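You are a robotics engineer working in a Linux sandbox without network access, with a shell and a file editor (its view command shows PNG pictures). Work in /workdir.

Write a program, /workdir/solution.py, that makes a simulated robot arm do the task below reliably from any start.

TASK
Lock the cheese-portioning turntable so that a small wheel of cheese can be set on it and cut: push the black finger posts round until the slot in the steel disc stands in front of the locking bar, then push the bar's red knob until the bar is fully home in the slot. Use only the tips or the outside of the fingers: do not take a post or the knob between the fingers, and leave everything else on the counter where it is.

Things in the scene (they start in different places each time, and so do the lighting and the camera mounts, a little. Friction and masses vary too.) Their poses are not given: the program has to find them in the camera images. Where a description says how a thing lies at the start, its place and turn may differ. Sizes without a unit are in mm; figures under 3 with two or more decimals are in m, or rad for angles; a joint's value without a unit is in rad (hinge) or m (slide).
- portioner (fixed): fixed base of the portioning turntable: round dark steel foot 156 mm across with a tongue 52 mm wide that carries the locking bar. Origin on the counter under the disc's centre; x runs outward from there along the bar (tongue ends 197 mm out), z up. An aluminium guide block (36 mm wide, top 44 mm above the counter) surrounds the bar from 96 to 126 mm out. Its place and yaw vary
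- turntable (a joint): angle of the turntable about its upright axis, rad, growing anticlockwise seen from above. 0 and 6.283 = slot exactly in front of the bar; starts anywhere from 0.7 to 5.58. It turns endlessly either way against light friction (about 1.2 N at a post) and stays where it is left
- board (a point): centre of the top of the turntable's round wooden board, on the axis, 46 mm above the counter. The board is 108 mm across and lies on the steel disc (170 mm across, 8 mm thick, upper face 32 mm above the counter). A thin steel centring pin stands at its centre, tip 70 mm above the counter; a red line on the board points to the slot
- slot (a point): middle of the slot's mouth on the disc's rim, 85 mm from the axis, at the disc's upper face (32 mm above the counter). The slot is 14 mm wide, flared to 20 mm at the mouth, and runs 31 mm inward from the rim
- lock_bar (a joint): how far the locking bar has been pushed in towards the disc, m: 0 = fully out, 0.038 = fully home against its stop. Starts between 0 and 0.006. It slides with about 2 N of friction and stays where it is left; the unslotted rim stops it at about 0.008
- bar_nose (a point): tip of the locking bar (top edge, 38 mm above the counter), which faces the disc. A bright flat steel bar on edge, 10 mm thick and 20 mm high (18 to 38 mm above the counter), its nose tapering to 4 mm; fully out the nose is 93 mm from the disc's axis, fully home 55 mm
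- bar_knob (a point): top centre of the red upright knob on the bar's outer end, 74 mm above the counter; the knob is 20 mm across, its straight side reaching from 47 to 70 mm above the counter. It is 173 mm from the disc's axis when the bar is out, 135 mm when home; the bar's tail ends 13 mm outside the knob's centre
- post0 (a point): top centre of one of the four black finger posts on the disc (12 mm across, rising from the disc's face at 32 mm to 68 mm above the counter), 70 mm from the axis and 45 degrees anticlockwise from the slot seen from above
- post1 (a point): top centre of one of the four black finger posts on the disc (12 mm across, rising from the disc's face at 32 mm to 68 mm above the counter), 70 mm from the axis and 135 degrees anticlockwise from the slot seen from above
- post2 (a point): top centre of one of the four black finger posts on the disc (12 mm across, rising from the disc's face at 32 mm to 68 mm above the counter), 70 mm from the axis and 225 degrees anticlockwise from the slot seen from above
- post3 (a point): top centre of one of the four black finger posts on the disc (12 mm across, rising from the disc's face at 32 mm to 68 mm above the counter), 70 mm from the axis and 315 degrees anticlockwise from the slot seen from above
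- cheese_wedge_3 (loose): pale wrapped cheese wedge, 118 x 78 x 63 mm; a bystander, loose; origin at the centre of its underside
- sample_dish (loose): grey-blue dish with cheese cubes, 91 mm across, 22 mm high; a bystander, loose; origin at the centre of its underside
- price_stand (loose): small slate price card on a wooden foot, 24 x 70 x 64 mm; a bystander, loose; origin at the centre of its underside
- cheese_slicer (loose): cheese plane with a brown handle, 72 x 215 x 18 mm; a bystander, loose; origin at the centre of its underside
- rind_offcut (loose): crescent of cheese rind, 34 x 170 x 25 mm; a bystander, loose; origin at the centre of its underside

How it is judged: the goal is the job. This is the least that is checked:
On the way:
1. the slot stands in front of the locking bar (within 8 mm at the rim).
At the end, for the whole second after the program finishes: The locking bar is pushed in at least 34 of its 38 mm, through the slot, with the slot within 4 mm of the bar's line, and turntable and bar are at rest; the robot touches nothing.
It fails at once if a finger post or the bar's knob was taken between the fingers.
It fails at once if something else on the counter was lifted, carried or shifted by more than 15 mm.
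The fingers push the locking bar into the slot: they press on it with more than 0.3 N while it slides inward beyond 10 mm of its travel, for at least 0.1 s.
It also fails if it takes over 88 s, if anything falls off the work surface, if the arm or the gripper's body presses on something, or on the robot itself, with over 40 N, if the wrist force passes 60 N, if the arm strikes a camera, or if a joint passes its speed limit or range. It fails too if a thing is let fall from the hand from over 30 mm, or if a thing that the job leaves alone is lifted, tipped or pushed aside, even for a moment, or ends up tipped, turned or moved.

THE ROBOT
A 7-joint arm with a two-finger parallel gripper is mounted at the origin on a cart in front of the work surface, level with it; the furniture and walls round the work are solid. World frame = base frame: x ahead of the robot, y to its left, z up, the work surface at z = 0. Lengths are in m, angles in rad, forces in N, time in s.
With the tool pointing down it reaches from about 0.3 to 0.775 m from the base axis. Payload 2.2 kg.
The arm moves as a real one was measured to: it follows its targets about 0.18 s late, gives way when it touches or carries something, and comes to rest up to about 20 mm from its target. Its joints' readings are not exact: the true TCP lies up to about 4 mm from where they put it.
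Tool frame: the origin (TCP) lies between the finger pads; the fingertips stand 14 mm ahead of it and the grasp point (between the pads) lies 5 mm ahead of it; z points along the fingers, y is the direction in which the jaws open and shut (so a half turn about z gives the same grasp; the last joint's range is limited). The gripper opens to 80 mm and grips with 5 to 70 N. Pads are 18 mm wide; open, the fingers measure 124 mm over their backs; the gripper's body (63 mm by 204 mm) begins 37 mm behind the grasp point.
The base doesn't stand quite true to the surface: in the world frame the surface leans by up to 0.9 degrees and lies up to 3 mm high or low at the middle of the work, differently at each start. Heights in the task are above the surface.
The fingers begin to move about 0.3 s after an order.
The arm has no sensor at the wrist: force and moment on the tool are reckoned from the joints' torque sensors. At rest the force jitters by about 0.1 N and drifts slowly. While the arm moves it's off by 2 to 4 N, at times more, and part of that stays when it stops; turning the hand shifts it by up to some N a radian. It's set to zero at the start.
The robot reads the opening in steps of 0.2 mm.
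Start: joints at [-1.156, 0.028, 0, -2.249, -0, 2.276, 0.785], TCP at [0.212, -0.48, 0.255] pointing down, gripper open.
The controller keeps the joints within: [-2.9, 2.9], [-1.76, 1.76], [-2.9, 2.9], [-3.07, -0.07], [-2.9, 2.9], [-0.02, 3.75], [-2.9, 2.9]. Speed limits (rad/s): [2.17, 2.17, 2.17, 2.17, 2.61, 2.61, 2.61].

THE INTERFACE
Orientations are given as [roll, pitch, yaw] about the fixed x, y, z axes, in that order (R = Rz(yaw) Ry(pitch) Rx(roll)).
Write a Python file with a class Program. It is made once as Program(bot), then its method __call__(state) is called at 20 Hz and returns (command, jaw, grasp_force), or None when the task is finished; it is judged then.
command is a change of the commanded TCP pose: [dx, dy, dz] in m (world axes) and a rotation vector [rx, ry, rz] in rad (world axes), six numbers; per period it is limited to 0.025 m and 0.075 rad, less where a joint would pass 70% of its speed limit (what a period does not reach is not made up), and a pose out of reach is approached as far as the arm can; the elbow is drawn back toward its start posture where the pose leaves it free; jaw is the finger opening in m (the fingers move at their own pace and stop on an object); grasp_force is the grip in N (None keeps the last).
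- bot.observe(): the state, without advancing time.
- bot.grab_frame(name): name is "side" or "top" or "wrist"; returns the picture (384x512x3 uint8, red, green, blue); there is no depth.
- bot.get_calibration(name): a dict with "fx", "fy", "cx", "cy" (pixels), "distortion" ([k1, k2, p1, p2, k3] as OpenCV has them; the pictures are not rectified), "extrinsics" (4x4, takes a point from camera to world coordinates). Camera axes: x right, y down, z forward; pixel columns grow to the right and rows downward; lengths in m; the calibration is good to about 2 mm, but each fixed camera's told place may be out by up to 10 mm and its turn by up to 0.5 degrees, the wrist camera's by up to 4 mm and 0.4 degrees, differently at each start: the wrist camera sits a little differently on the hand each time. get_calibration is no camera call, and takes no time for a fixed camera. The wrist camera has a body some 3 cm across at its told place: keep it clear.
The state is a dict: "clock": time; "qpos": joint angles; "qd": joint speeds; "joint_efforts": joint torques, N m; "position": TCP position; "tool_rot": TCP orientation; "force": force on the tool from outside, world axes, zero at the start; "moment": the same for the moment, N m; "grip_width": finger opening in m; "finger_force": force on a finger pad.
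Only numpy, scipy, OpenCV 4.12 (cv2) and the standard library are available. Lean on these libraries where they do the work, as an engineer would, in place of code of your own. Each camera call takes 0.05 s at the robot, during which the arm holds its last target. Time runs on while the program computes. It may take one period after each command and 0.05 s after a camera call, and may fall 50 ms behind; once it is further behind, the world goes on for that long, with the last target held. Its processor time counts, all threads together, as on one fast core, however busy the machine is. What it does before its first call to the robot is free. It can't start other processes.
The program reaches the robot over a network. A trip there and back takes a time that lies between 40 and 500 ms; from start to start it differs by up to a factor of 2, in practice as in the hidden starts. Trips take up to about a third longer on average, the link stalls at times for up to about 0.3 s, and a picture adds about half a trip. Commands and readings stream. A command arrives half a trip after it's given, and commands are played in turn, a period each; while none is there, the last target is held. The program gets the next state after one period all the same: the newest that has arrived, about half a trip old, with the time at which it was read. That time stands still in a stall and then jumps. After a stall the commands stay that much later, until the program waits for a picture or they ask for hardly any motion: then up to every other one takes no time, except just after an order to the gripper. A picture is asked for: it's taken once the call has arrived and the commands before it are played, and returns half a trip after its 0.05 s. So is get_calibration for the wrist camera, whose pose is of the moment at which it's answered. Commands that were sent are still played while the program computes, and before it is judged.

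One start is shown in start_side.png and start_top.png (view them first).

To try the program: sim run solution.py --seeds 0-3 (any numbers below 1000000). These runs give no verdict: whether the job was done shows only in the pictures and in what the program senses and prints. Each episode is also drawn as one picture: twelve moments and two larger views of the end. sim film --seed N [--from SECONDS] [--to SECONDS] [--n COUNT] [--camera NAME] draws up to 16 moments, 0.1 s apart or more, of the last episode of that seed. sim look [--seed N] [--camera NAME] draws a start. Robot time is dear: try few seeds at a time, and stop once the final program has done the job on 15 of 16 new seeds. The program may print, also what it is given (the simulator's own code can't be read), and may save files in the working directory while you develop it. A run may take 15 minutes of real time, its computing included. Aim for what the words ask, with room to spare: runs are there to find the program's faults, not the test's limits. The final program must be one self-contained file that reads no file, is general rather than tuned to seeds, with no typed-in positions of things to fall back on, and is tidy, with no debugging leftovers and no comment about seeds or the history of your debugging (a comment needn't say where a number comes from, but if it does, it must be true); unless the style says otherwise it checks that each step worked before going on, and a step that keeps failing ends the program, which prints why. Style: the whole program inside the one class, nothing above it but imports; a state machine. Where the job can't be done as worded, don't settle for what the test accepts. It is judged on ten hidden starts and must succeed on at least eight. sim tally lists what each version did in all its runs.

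View /workdir/start_side.png

View /workdir/start_top.png

```bash
cd /workdir; ls -la; sim --help; sim run --help; sim look --help; sim film --help; nproc; python3 -c "import cv2,scipy,numpy;print(cv2.__version__,scipy.__version__,numpy.__version__)"
```

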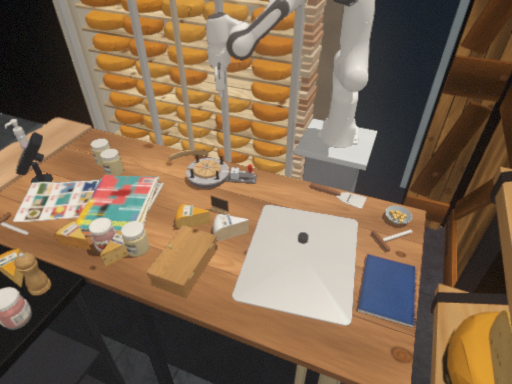

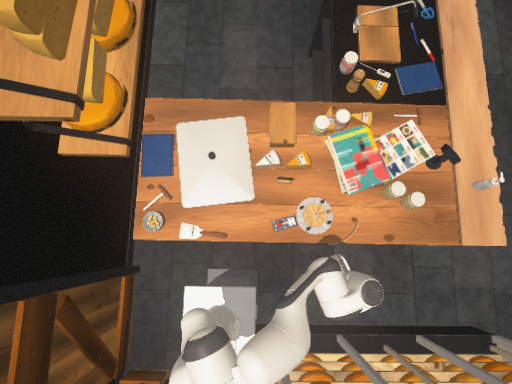

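```text
total 624
drwxr-xr-x  3 agent agent   4096 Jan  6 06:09 .
drwxr-xr-x 23 root  root    4096 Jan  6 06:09 ..
drwxr-xr-x  2 agent agent   4096 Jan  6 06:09 pics
-rw-r--r--  1 agent agent 308164 Jan  1  1970 start_side.png
-rw-r--r--  1 agent agent 315072 Jan  1  1970 start_top.png
usage: sim [-h] {run,look,film,tally} ...

positional arguments:
  {run,look,film,tally}

options:
  -h, --help            show this help message and exit
usage: sim run [-h] [--seeds SEEDS] [--film] program

positional arguments:
  program

options:
  -h, --help     show this help message and exit
  --seeds SEEDS
  --film
usage: sim look [-h] [--seed SEED] [--camera CAMERA]

options:
  -h, --help       show this help message and exit
  --seed SEED
  --camera CAMERA
usage: sim film [-h] [--seed SEED] [--from START] [--to STOP] [--n N]
                [--camera CAMERA]

options:
  -h, --help       show this help message and exit
  --seed SEED
  --from START
  --to STOP
  --n N
  --camera CAMERA
4
4.12.0 1.16.1 2.3.5
```

```bash
cd /workdir; for s in 1 2 3 4 5 6; do sim look --seed $s --camera top; done; sim look --seed 1 --camera wrist; sim look --seed 1; ls pics; sim tally
```

```text
picture: /workdir/pics/look_1.png
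picture: /workdir/pics/look_2.png
picture: /workdir/pics/look_3.png
picture: /workdir/pics/look_4.png
picture: /workdir/pics/look_5.png
picture: /workdir/pics/look_6.png
picture: /workdir/pics/look_7.png
picture: /workdir/pics/look_8.png
look_1.png
look_2.png
look_3.png
look_4.png
look_5.png
look_6.png
look_7.png
look_8.png
no runs yet
```

```bash
cd /workdir; python3 -c "
import cv2,numpy as np
im=[cv2.imread(f'pics/look_{i}.png') for i in range(1,9)]
print([i.shape for i in im])
im=[cv2.resize(i,(512,384)) for i in im]+[np.zeros((384,512,3),np.uint8)]
cv2.imwrite('m.png',np.vstack([np.hstack(im[i:i+3]) for i in (0,3,6)]))"
```

View /workdir/m.png

```text
[(384, 512, 3), (384, 512, 3), (384, 512, 3), (384, 512, 3), (384, 512, 3), (384, 512, 3), (384, 512, 3), (384, 512, 3)]
```

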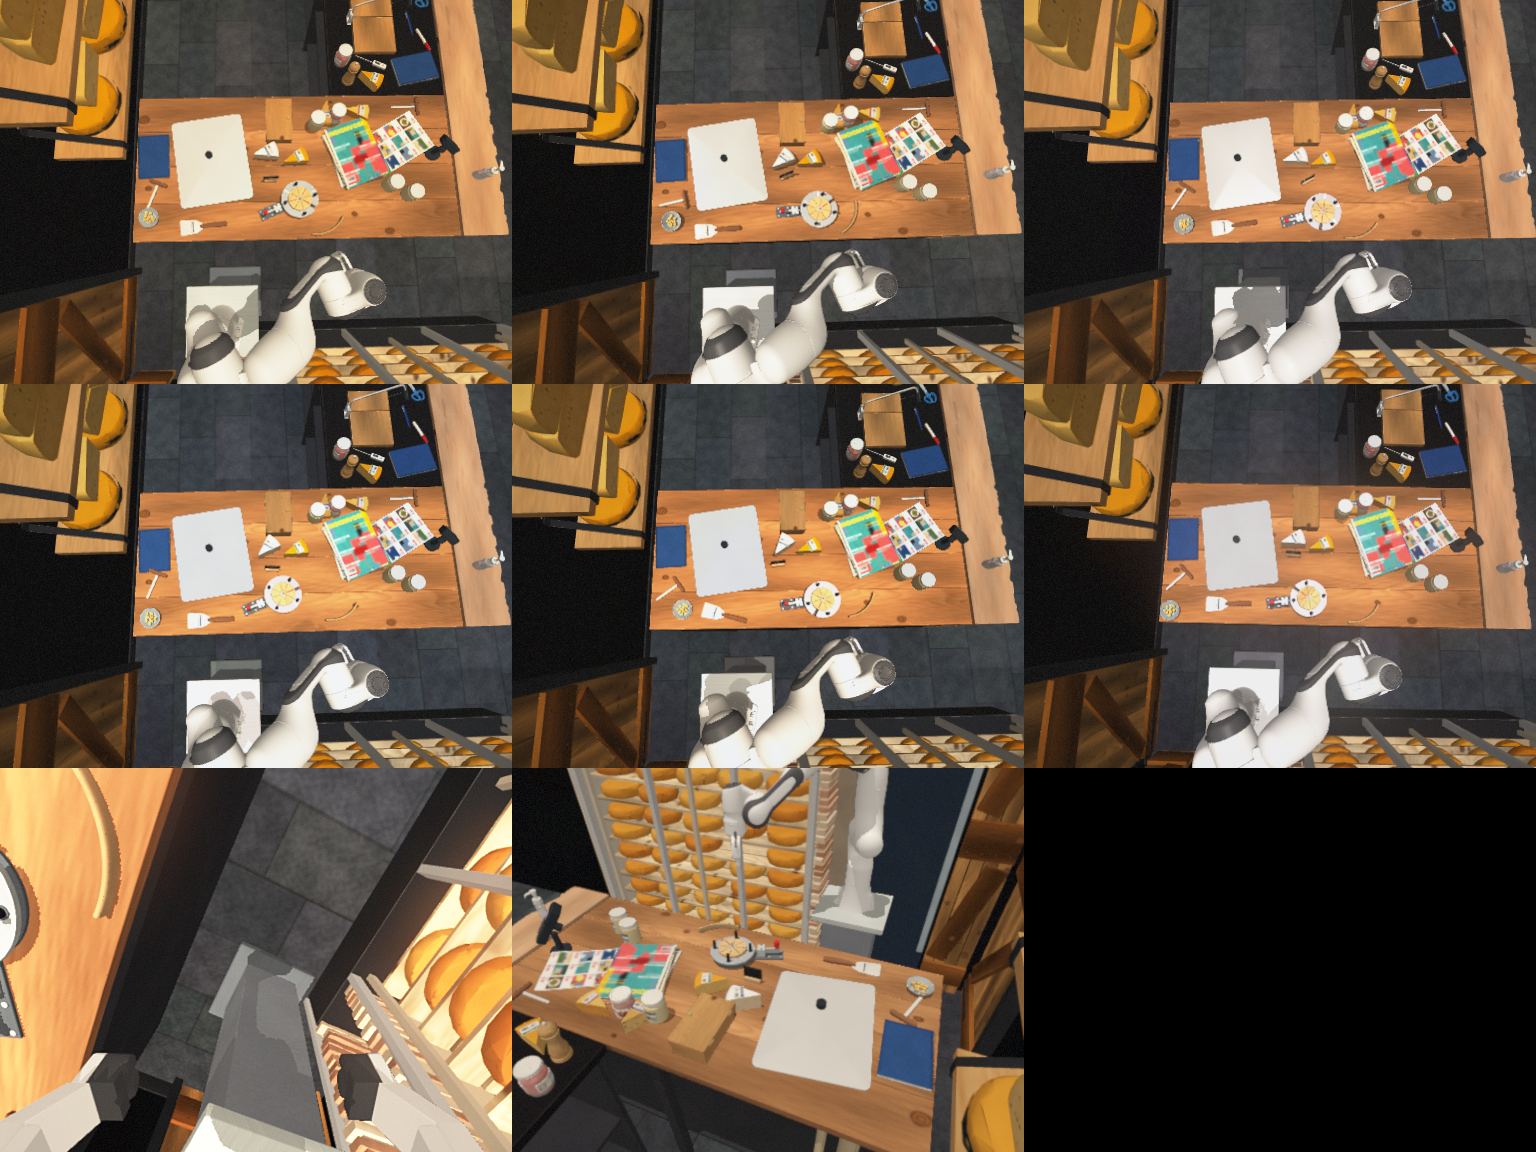

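```bash
cd /workdir; mkdir -p d; cat > probe0.py <<'E'
import numpy as np, cv2, pickle
class Program:
    def __init__(s,bot):
        s.bot=bot
    def __call__(s,st):
        np.set_printoptions(precision=4,suppress=True)
        print(st)
        o={}
        for n in ('top','side','wrist'):
            c=s.bot.get_calibration(n); print(n,c,s.bot.observe()['clock'])
            o[n]=(c,s.bot.grab_frame(n)); print(s.bot.observe()['clock'])
        o['st']=st
        pickle.dump(o,open('d/p0.pkl','wb'))
        return None
E
sim run probe0.py --seeds 1; ls d
```

```text
seed 1: ran (2.61 s)
  peaks (forces smoothed over 0.04 s; joint_speed as a share of its limit): {'wrist_N': 0.05, 'joint_speed': 0.0}
  printed:
    {'clock': 0.0, 'qpos': array([-1.1561,  0.0277,  0.0001, -2.2525,  0.    ,  2.2766,  0.7854]), 'qd': array([-0.0021, -0.0002,  0.0024,  0.0024,  0.0017,  0.0015,  0.0006]), 'joint_efforts': array([  0.343 , -29.3483,   0.3649,  21.5226,   0.4776,   2.4425,
             0.0293]), 'position': array([ 0.211 , -0.4792,  0.2531]), 'tool_rot': array([-3.1416,  0.0036, -1.156 ]), 'force': array([0., 0., 0.]), 'moment': array([ 0.0036, -0.0083,  0.0024]), 'finger_force': 0.0, 'grip_width': 0.08058499999999999}
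    top {'fx': 295.629664035892, 'fy': 295.629664035892, 'cx': 259.1186067572999, 'cy': 193.9641937644615, 'distortion': array([-0.0155,  0.    ,  0.    ,  0.    ,  0.    ]), 'extrinsics': array([[-0.0189, -0.9897,  0.1422,  0.3576],
           [-0.9998,  0.0184, -0.0049, -0.1552],
           [ 0.0022, -0.1423, -0.9898,  1.3632],
           [ 0.    ,  0.    ,  0.    ,  1.    ]])} 0.0
    0.25
    side {'fx': 372.82870812067495, 'fy': 372.82870812067495, 'cx': 259.126099405901, 'cy': 189.6210813568655, 'distortion': array([0.0217, 0.    , 0.    , 0.    , 0.    ]), 'extrinsics': array([[-0.3708,  0.5935, -0.7143,  1.5251],
           [ 0.9287,  0.2334, -0.2881,  0.2047],
           [-0.0042, -0.7702, -0.6377,  0.9264],
           [ 0.    ,  0.    ,  0.    ,  1.    ]])} 0.25
    0.6083
    wrist {'fx': 291.2965766037637, 'fy': 291.2965766037637, 'cx': 258.02774852819465, 'cy': 190.78878905488085, 'distortion': array([-0.0301,  0.    ,  0.    ,  0.    ,  0.    ]), 'extrinsics': array([[-0.915 , -0.3743, -0.1503,  0.2376],
           [-0.4034,  0.8498,  0.3393, -0.5552],
           [ 0.0007,  0.3711, -0.9286,  0.3315],
           [ 0.    ,  0.    ,  0.    ,  1.    ]])} 0.825
    1.2
1 run
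p0.pkl
```

```bash
cd /workdir; cat > t0.py <<'E'
import pickle,cv2,numpy as np
o=pickle.load(open('d/p0.pkl','rb'))
c,im=o['top']
im=[cv2.imread(f'pics/look_{i}.png')[150:260,230:360] for i in range(1,7)]
im=[cv2.resize(i,None,fx=4,fy=4,interpolation=cv2.INTER_CUBIC) for i in im]
cv2.imwrite('m.png',np.vstack([np.hstack(im[:3]),np.hstack(im[3:])]))
T=c['extrinsics']
for u,v in [(300,199),(283,210),(314,215),(264,215)]:
    d=T[:3,:3]@[(u-c['cx'])/c['fx'],(v-c['cy'])/c['fy'],1]; print(T[:3,3]+d*(0.04-T[2,3])/d[2])
E
python3 t0.py
```

View /workdir/m.png

```text
[ 0.52131497 -0.34568938  0.04      ]
[ 0.47301563 -0.26746889  0.04      ]
[ 0.44797973 -0.40560045  0.04      ]
[ 0.45218158 -0.18173837  0.04      ]
```

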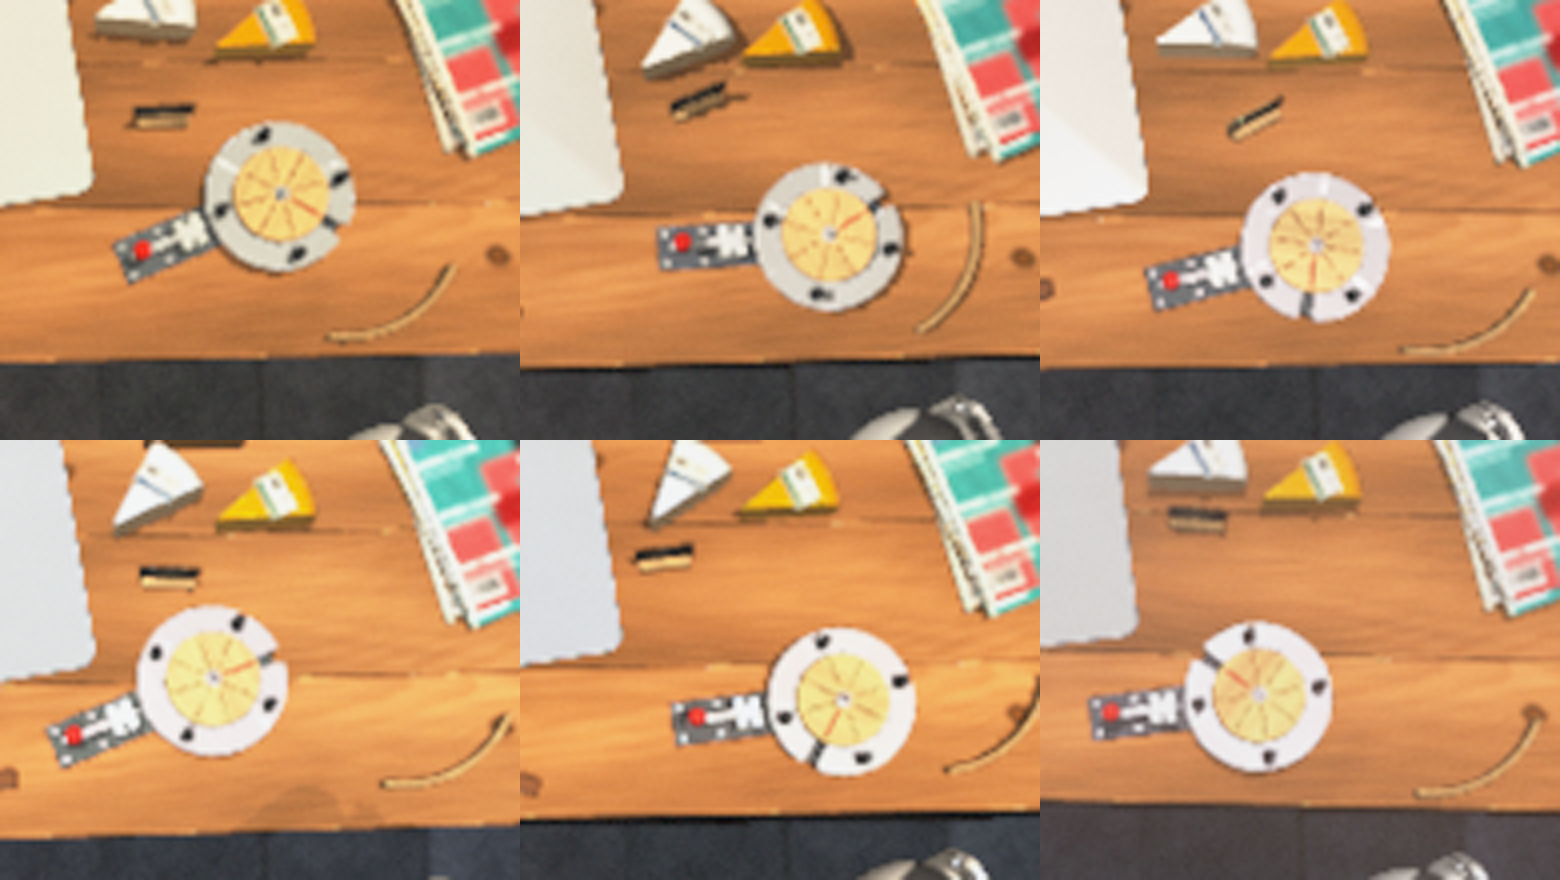

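```bash
cd /workdir; cat > probe1.py <<'E'
import numpy as np, cv2, pickle, time
from scipy.spatial.transform import Rotation as Rot
class Program:
    def __init__(s,bot):
        s.bot=bot; s.g=None; s.log=[]; s.shots=[]; s.jaw=0.0
    def proj(s,c,P):
        T=c['extrinsics']; q=(P-T[:3,3])@T[:3,:3]
        x=q[...,:2]/q[...,2:]; r=(x**2).sum(-1,keepdims=True); x=x*(1+c['distortion'][0]*r)
        return x*[c['fx'],c['fy']]+[c['cx'],c['cy']]
    def find(s,c,im):
        st=0.004
        X,Y=np.meshgrid(np.arange(0.15,0.95,st),np.arange(-0.9,0.9,st),indexing='ij')
        uv=s.proj(c,np.dstack([X,Y,X*0+0.04])).astype(np.float32)
        r=cv2.remap(im,uv,None,cv2.INTER_LINEAR).astype(np.float32)
        sat=(r[...,0]-r[...,2])/(r.max(2)+20)
        k=np.arange(-25,26)*st; R=np.hypot(*np.meshgrid(k,k))
        t=np.where((R>0.054)&(R<0.085),0,1).astype(np.float32)
        m=cv2.matchTemplate(sat,t,cv2.TM_CCOEFF_NORMED,mask=(R<0.1).astype(np.float32)); m[~np.isfinite(m)]=0
        i,j=np.unravel_index(m.argmax(),m.shape); print('score',m.max())
        return np.array([X[i+25,j+25],Y[i+25,j+25]])
    def __call__(s,st):
        s.st=st
        if s.g is None:
            s.p=st['position'].copy(); s.R=Rot.from_euler('xyz',st['tool_rot']); s.g=s.run()
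        c=next(s.g,None)
        s.log.append((st,s.p.copy(),s.R.as_euler('xyz')))
        if c is None:
            pickle.dump((s.log,s.shots),open('d/p1_%d.pkl'%(s.c[1]*-1000),'wb')); return None
        return c,s.jaw,20
    def move(s,p,yaw,T,hold=1.2):
        p0=s.p.copy(); rv=(Rot.from_euler('xyz',[np.pi,0,yaw])*s.R.inv()).as_rotvec(); n=int(T*20); a0=0
        for i in range(1,n+1):
            t=i/n; a=t*t*(3-2*t); d=np.r_[(np.array(p)-p0),rv]*(a-a0); a0=a
            s.p+=d[:3]; s.R=Rot.from_rotvec(d[3:])*s.R
            yield d
        for i in range(int(hold*20)): yield np.zeros(6)
        print('err',np.round((s.st['position']-s.p)*1000,1),np.round(np.degrees((Rot.from_euler('xyz',s.st['tool_rot'])*s.R.inv()).as_rotvec()),2),np.round(s.st['qpos'],2),np.round(s.st['force'],1))
    def shot(s,n='wrist'):
        im=s.bot.grab_frame(n); c=s.bot.get_calibration(n); s.shots.append((n,c,im,s.bot.observe())); return c,im
    def run(s):
        s.c=c=s.find(*s.shot('top')); print(c)
        yield from s.move([c[0]-0.03,c[1]+0.04,0.19],0,2.5); s.shot()
        yield from s.move([c[0]-0.03,c[1]+0.04,0.14],0,1); s.shot()
        yield from s.move([c[0],c[1]-0.03,0.14],np.pi/2,2); s.shot();s.shot('side')
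        yield from s.move([c[0]-0.07,c[1],0.11],0,2); s.shot()
        yield from s.move([c[0],c[1]+0.05,0.14],-np.pi/2,2); s.shot()
        yield from s.move([c[0]+0.03,c[1]+0.04,0.19],-np.pi*.8,2); s.shot()
        for k in range(3):
            yield from s.move(s.p+[0.003,0,0],-np.pi*.8,.3,.7)
        for k in range(3):
            yield from s.move(s.p+[0,0.003,0],-np.pi*.8,.3,.7)
E
sim run probe1.py --seeds 1; ls d
python3 -c "
import pickle,glob,cv2,numpy as np
l,sh=pickle.load(open(glob.glob('d/p1_*')[0],'rb'))
im=[s[2][...,::-1] for s in sh if s[0]=='wrist']
cv2.imwrite('m.png',np.vstack([np.hstack(im[:3]),np.hstack(im[3:])]))"
```

View /workdir/m.png

```text
seed 1: ran (30.63 s, 0.06 s of it while the program computed)
  peaks (forces smoothed over 0.04 s; joint_speed as a share of its limit): {'wrist_N': 0.55, 'joint_speed': 0.47}
  printed:
    score 0.83715516
    [ 0.526 -0.344]
    err [-5.3  3.9 -2. ] [-0.06  0.07 -1.02] [-0.71  0.27  0.16 -2.11 -0.07  2.38  0.3 ] [ 1.7  8.8 -0.1]
    err [-3.6  1.5 -2. ] [-0.28  0.58 -0.73] [-0.62  0.37  0.07 -2.11 -0.06  2.48  0.29] [0.5 7.  2.1]
    err [-4.   2.9 -3.2] [-0.47 -0.21 -0.83] [-0.76  0.53  0.15 -1.87 -0.12  2.39 -1.31] [-4.2 11.6  1. ]
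    err [ 3.1 -2.9 -7. ] [0.23 0.46 0.95] [-0.52  0.44 -0.13 -2.12  0.09  2.55  0.06] [ 3.2  7.6 -0.9]
    err [-3.3  2.  -5.1] [-0.31 -0.54  0.8 ] [-0.33  0.43 -0.18 -2.05  0.12  2.47  1.75] [-2.5 -0.1  0.8]
    err [-2.1  0.3 -7.5] [-0.11 -0.35  1.01] [-0.34  0.43 -0.17 -1.89  0.1   2.32  2.72] [-6.4  1.3 -0.5]
    err [-3.8  0.2 -5.6] [-0.11 -0.38  0.95] [-0.34  0.43 -0.17 -1.89  0.1   2.32  2.72] [-6.1  1.2 -0.8]
    err [-5.2  0.6 -3.7] [-0.11 -0.43  0.92] [-0.34  0.43 -0.17 -1.88  0.1   2.31  2.72] [-6.   1.  -0.5]
    err [-5.6  0.4 -3.5] [-0.14 -0.4   0.92] [-0.34  0.43 -0.17 -1.87  0.1   2.31  2.72] [-5.8  1.3  0. ]
    err [-4.3 -0.1 -3.5] [-0.14 -0.4   0.91] [-0.33  0.43 -0.17 -1.87  0.1   2.31  2.73] [-5.5  0.   0.3]
    err [-3.1 -0.8 -3.5] [-0.13 -0.4   0.89] [-0.33  0.43 -0.17 -1.87  0.1   2.31  2.73] [-5.4  0.2  0.5]
    err [-1.9 -1.5 -3.5] [-0.13 -0.4   0.88] [-0.33  0.43 -0.17 -1.87  0.1   2.31  2.73] [-5.1  0.4 -0.4]
seed 1 drawn, picture: /workdir/pics/film_2_1.png
1 run
p0.pkl
p1_343.pkl
```

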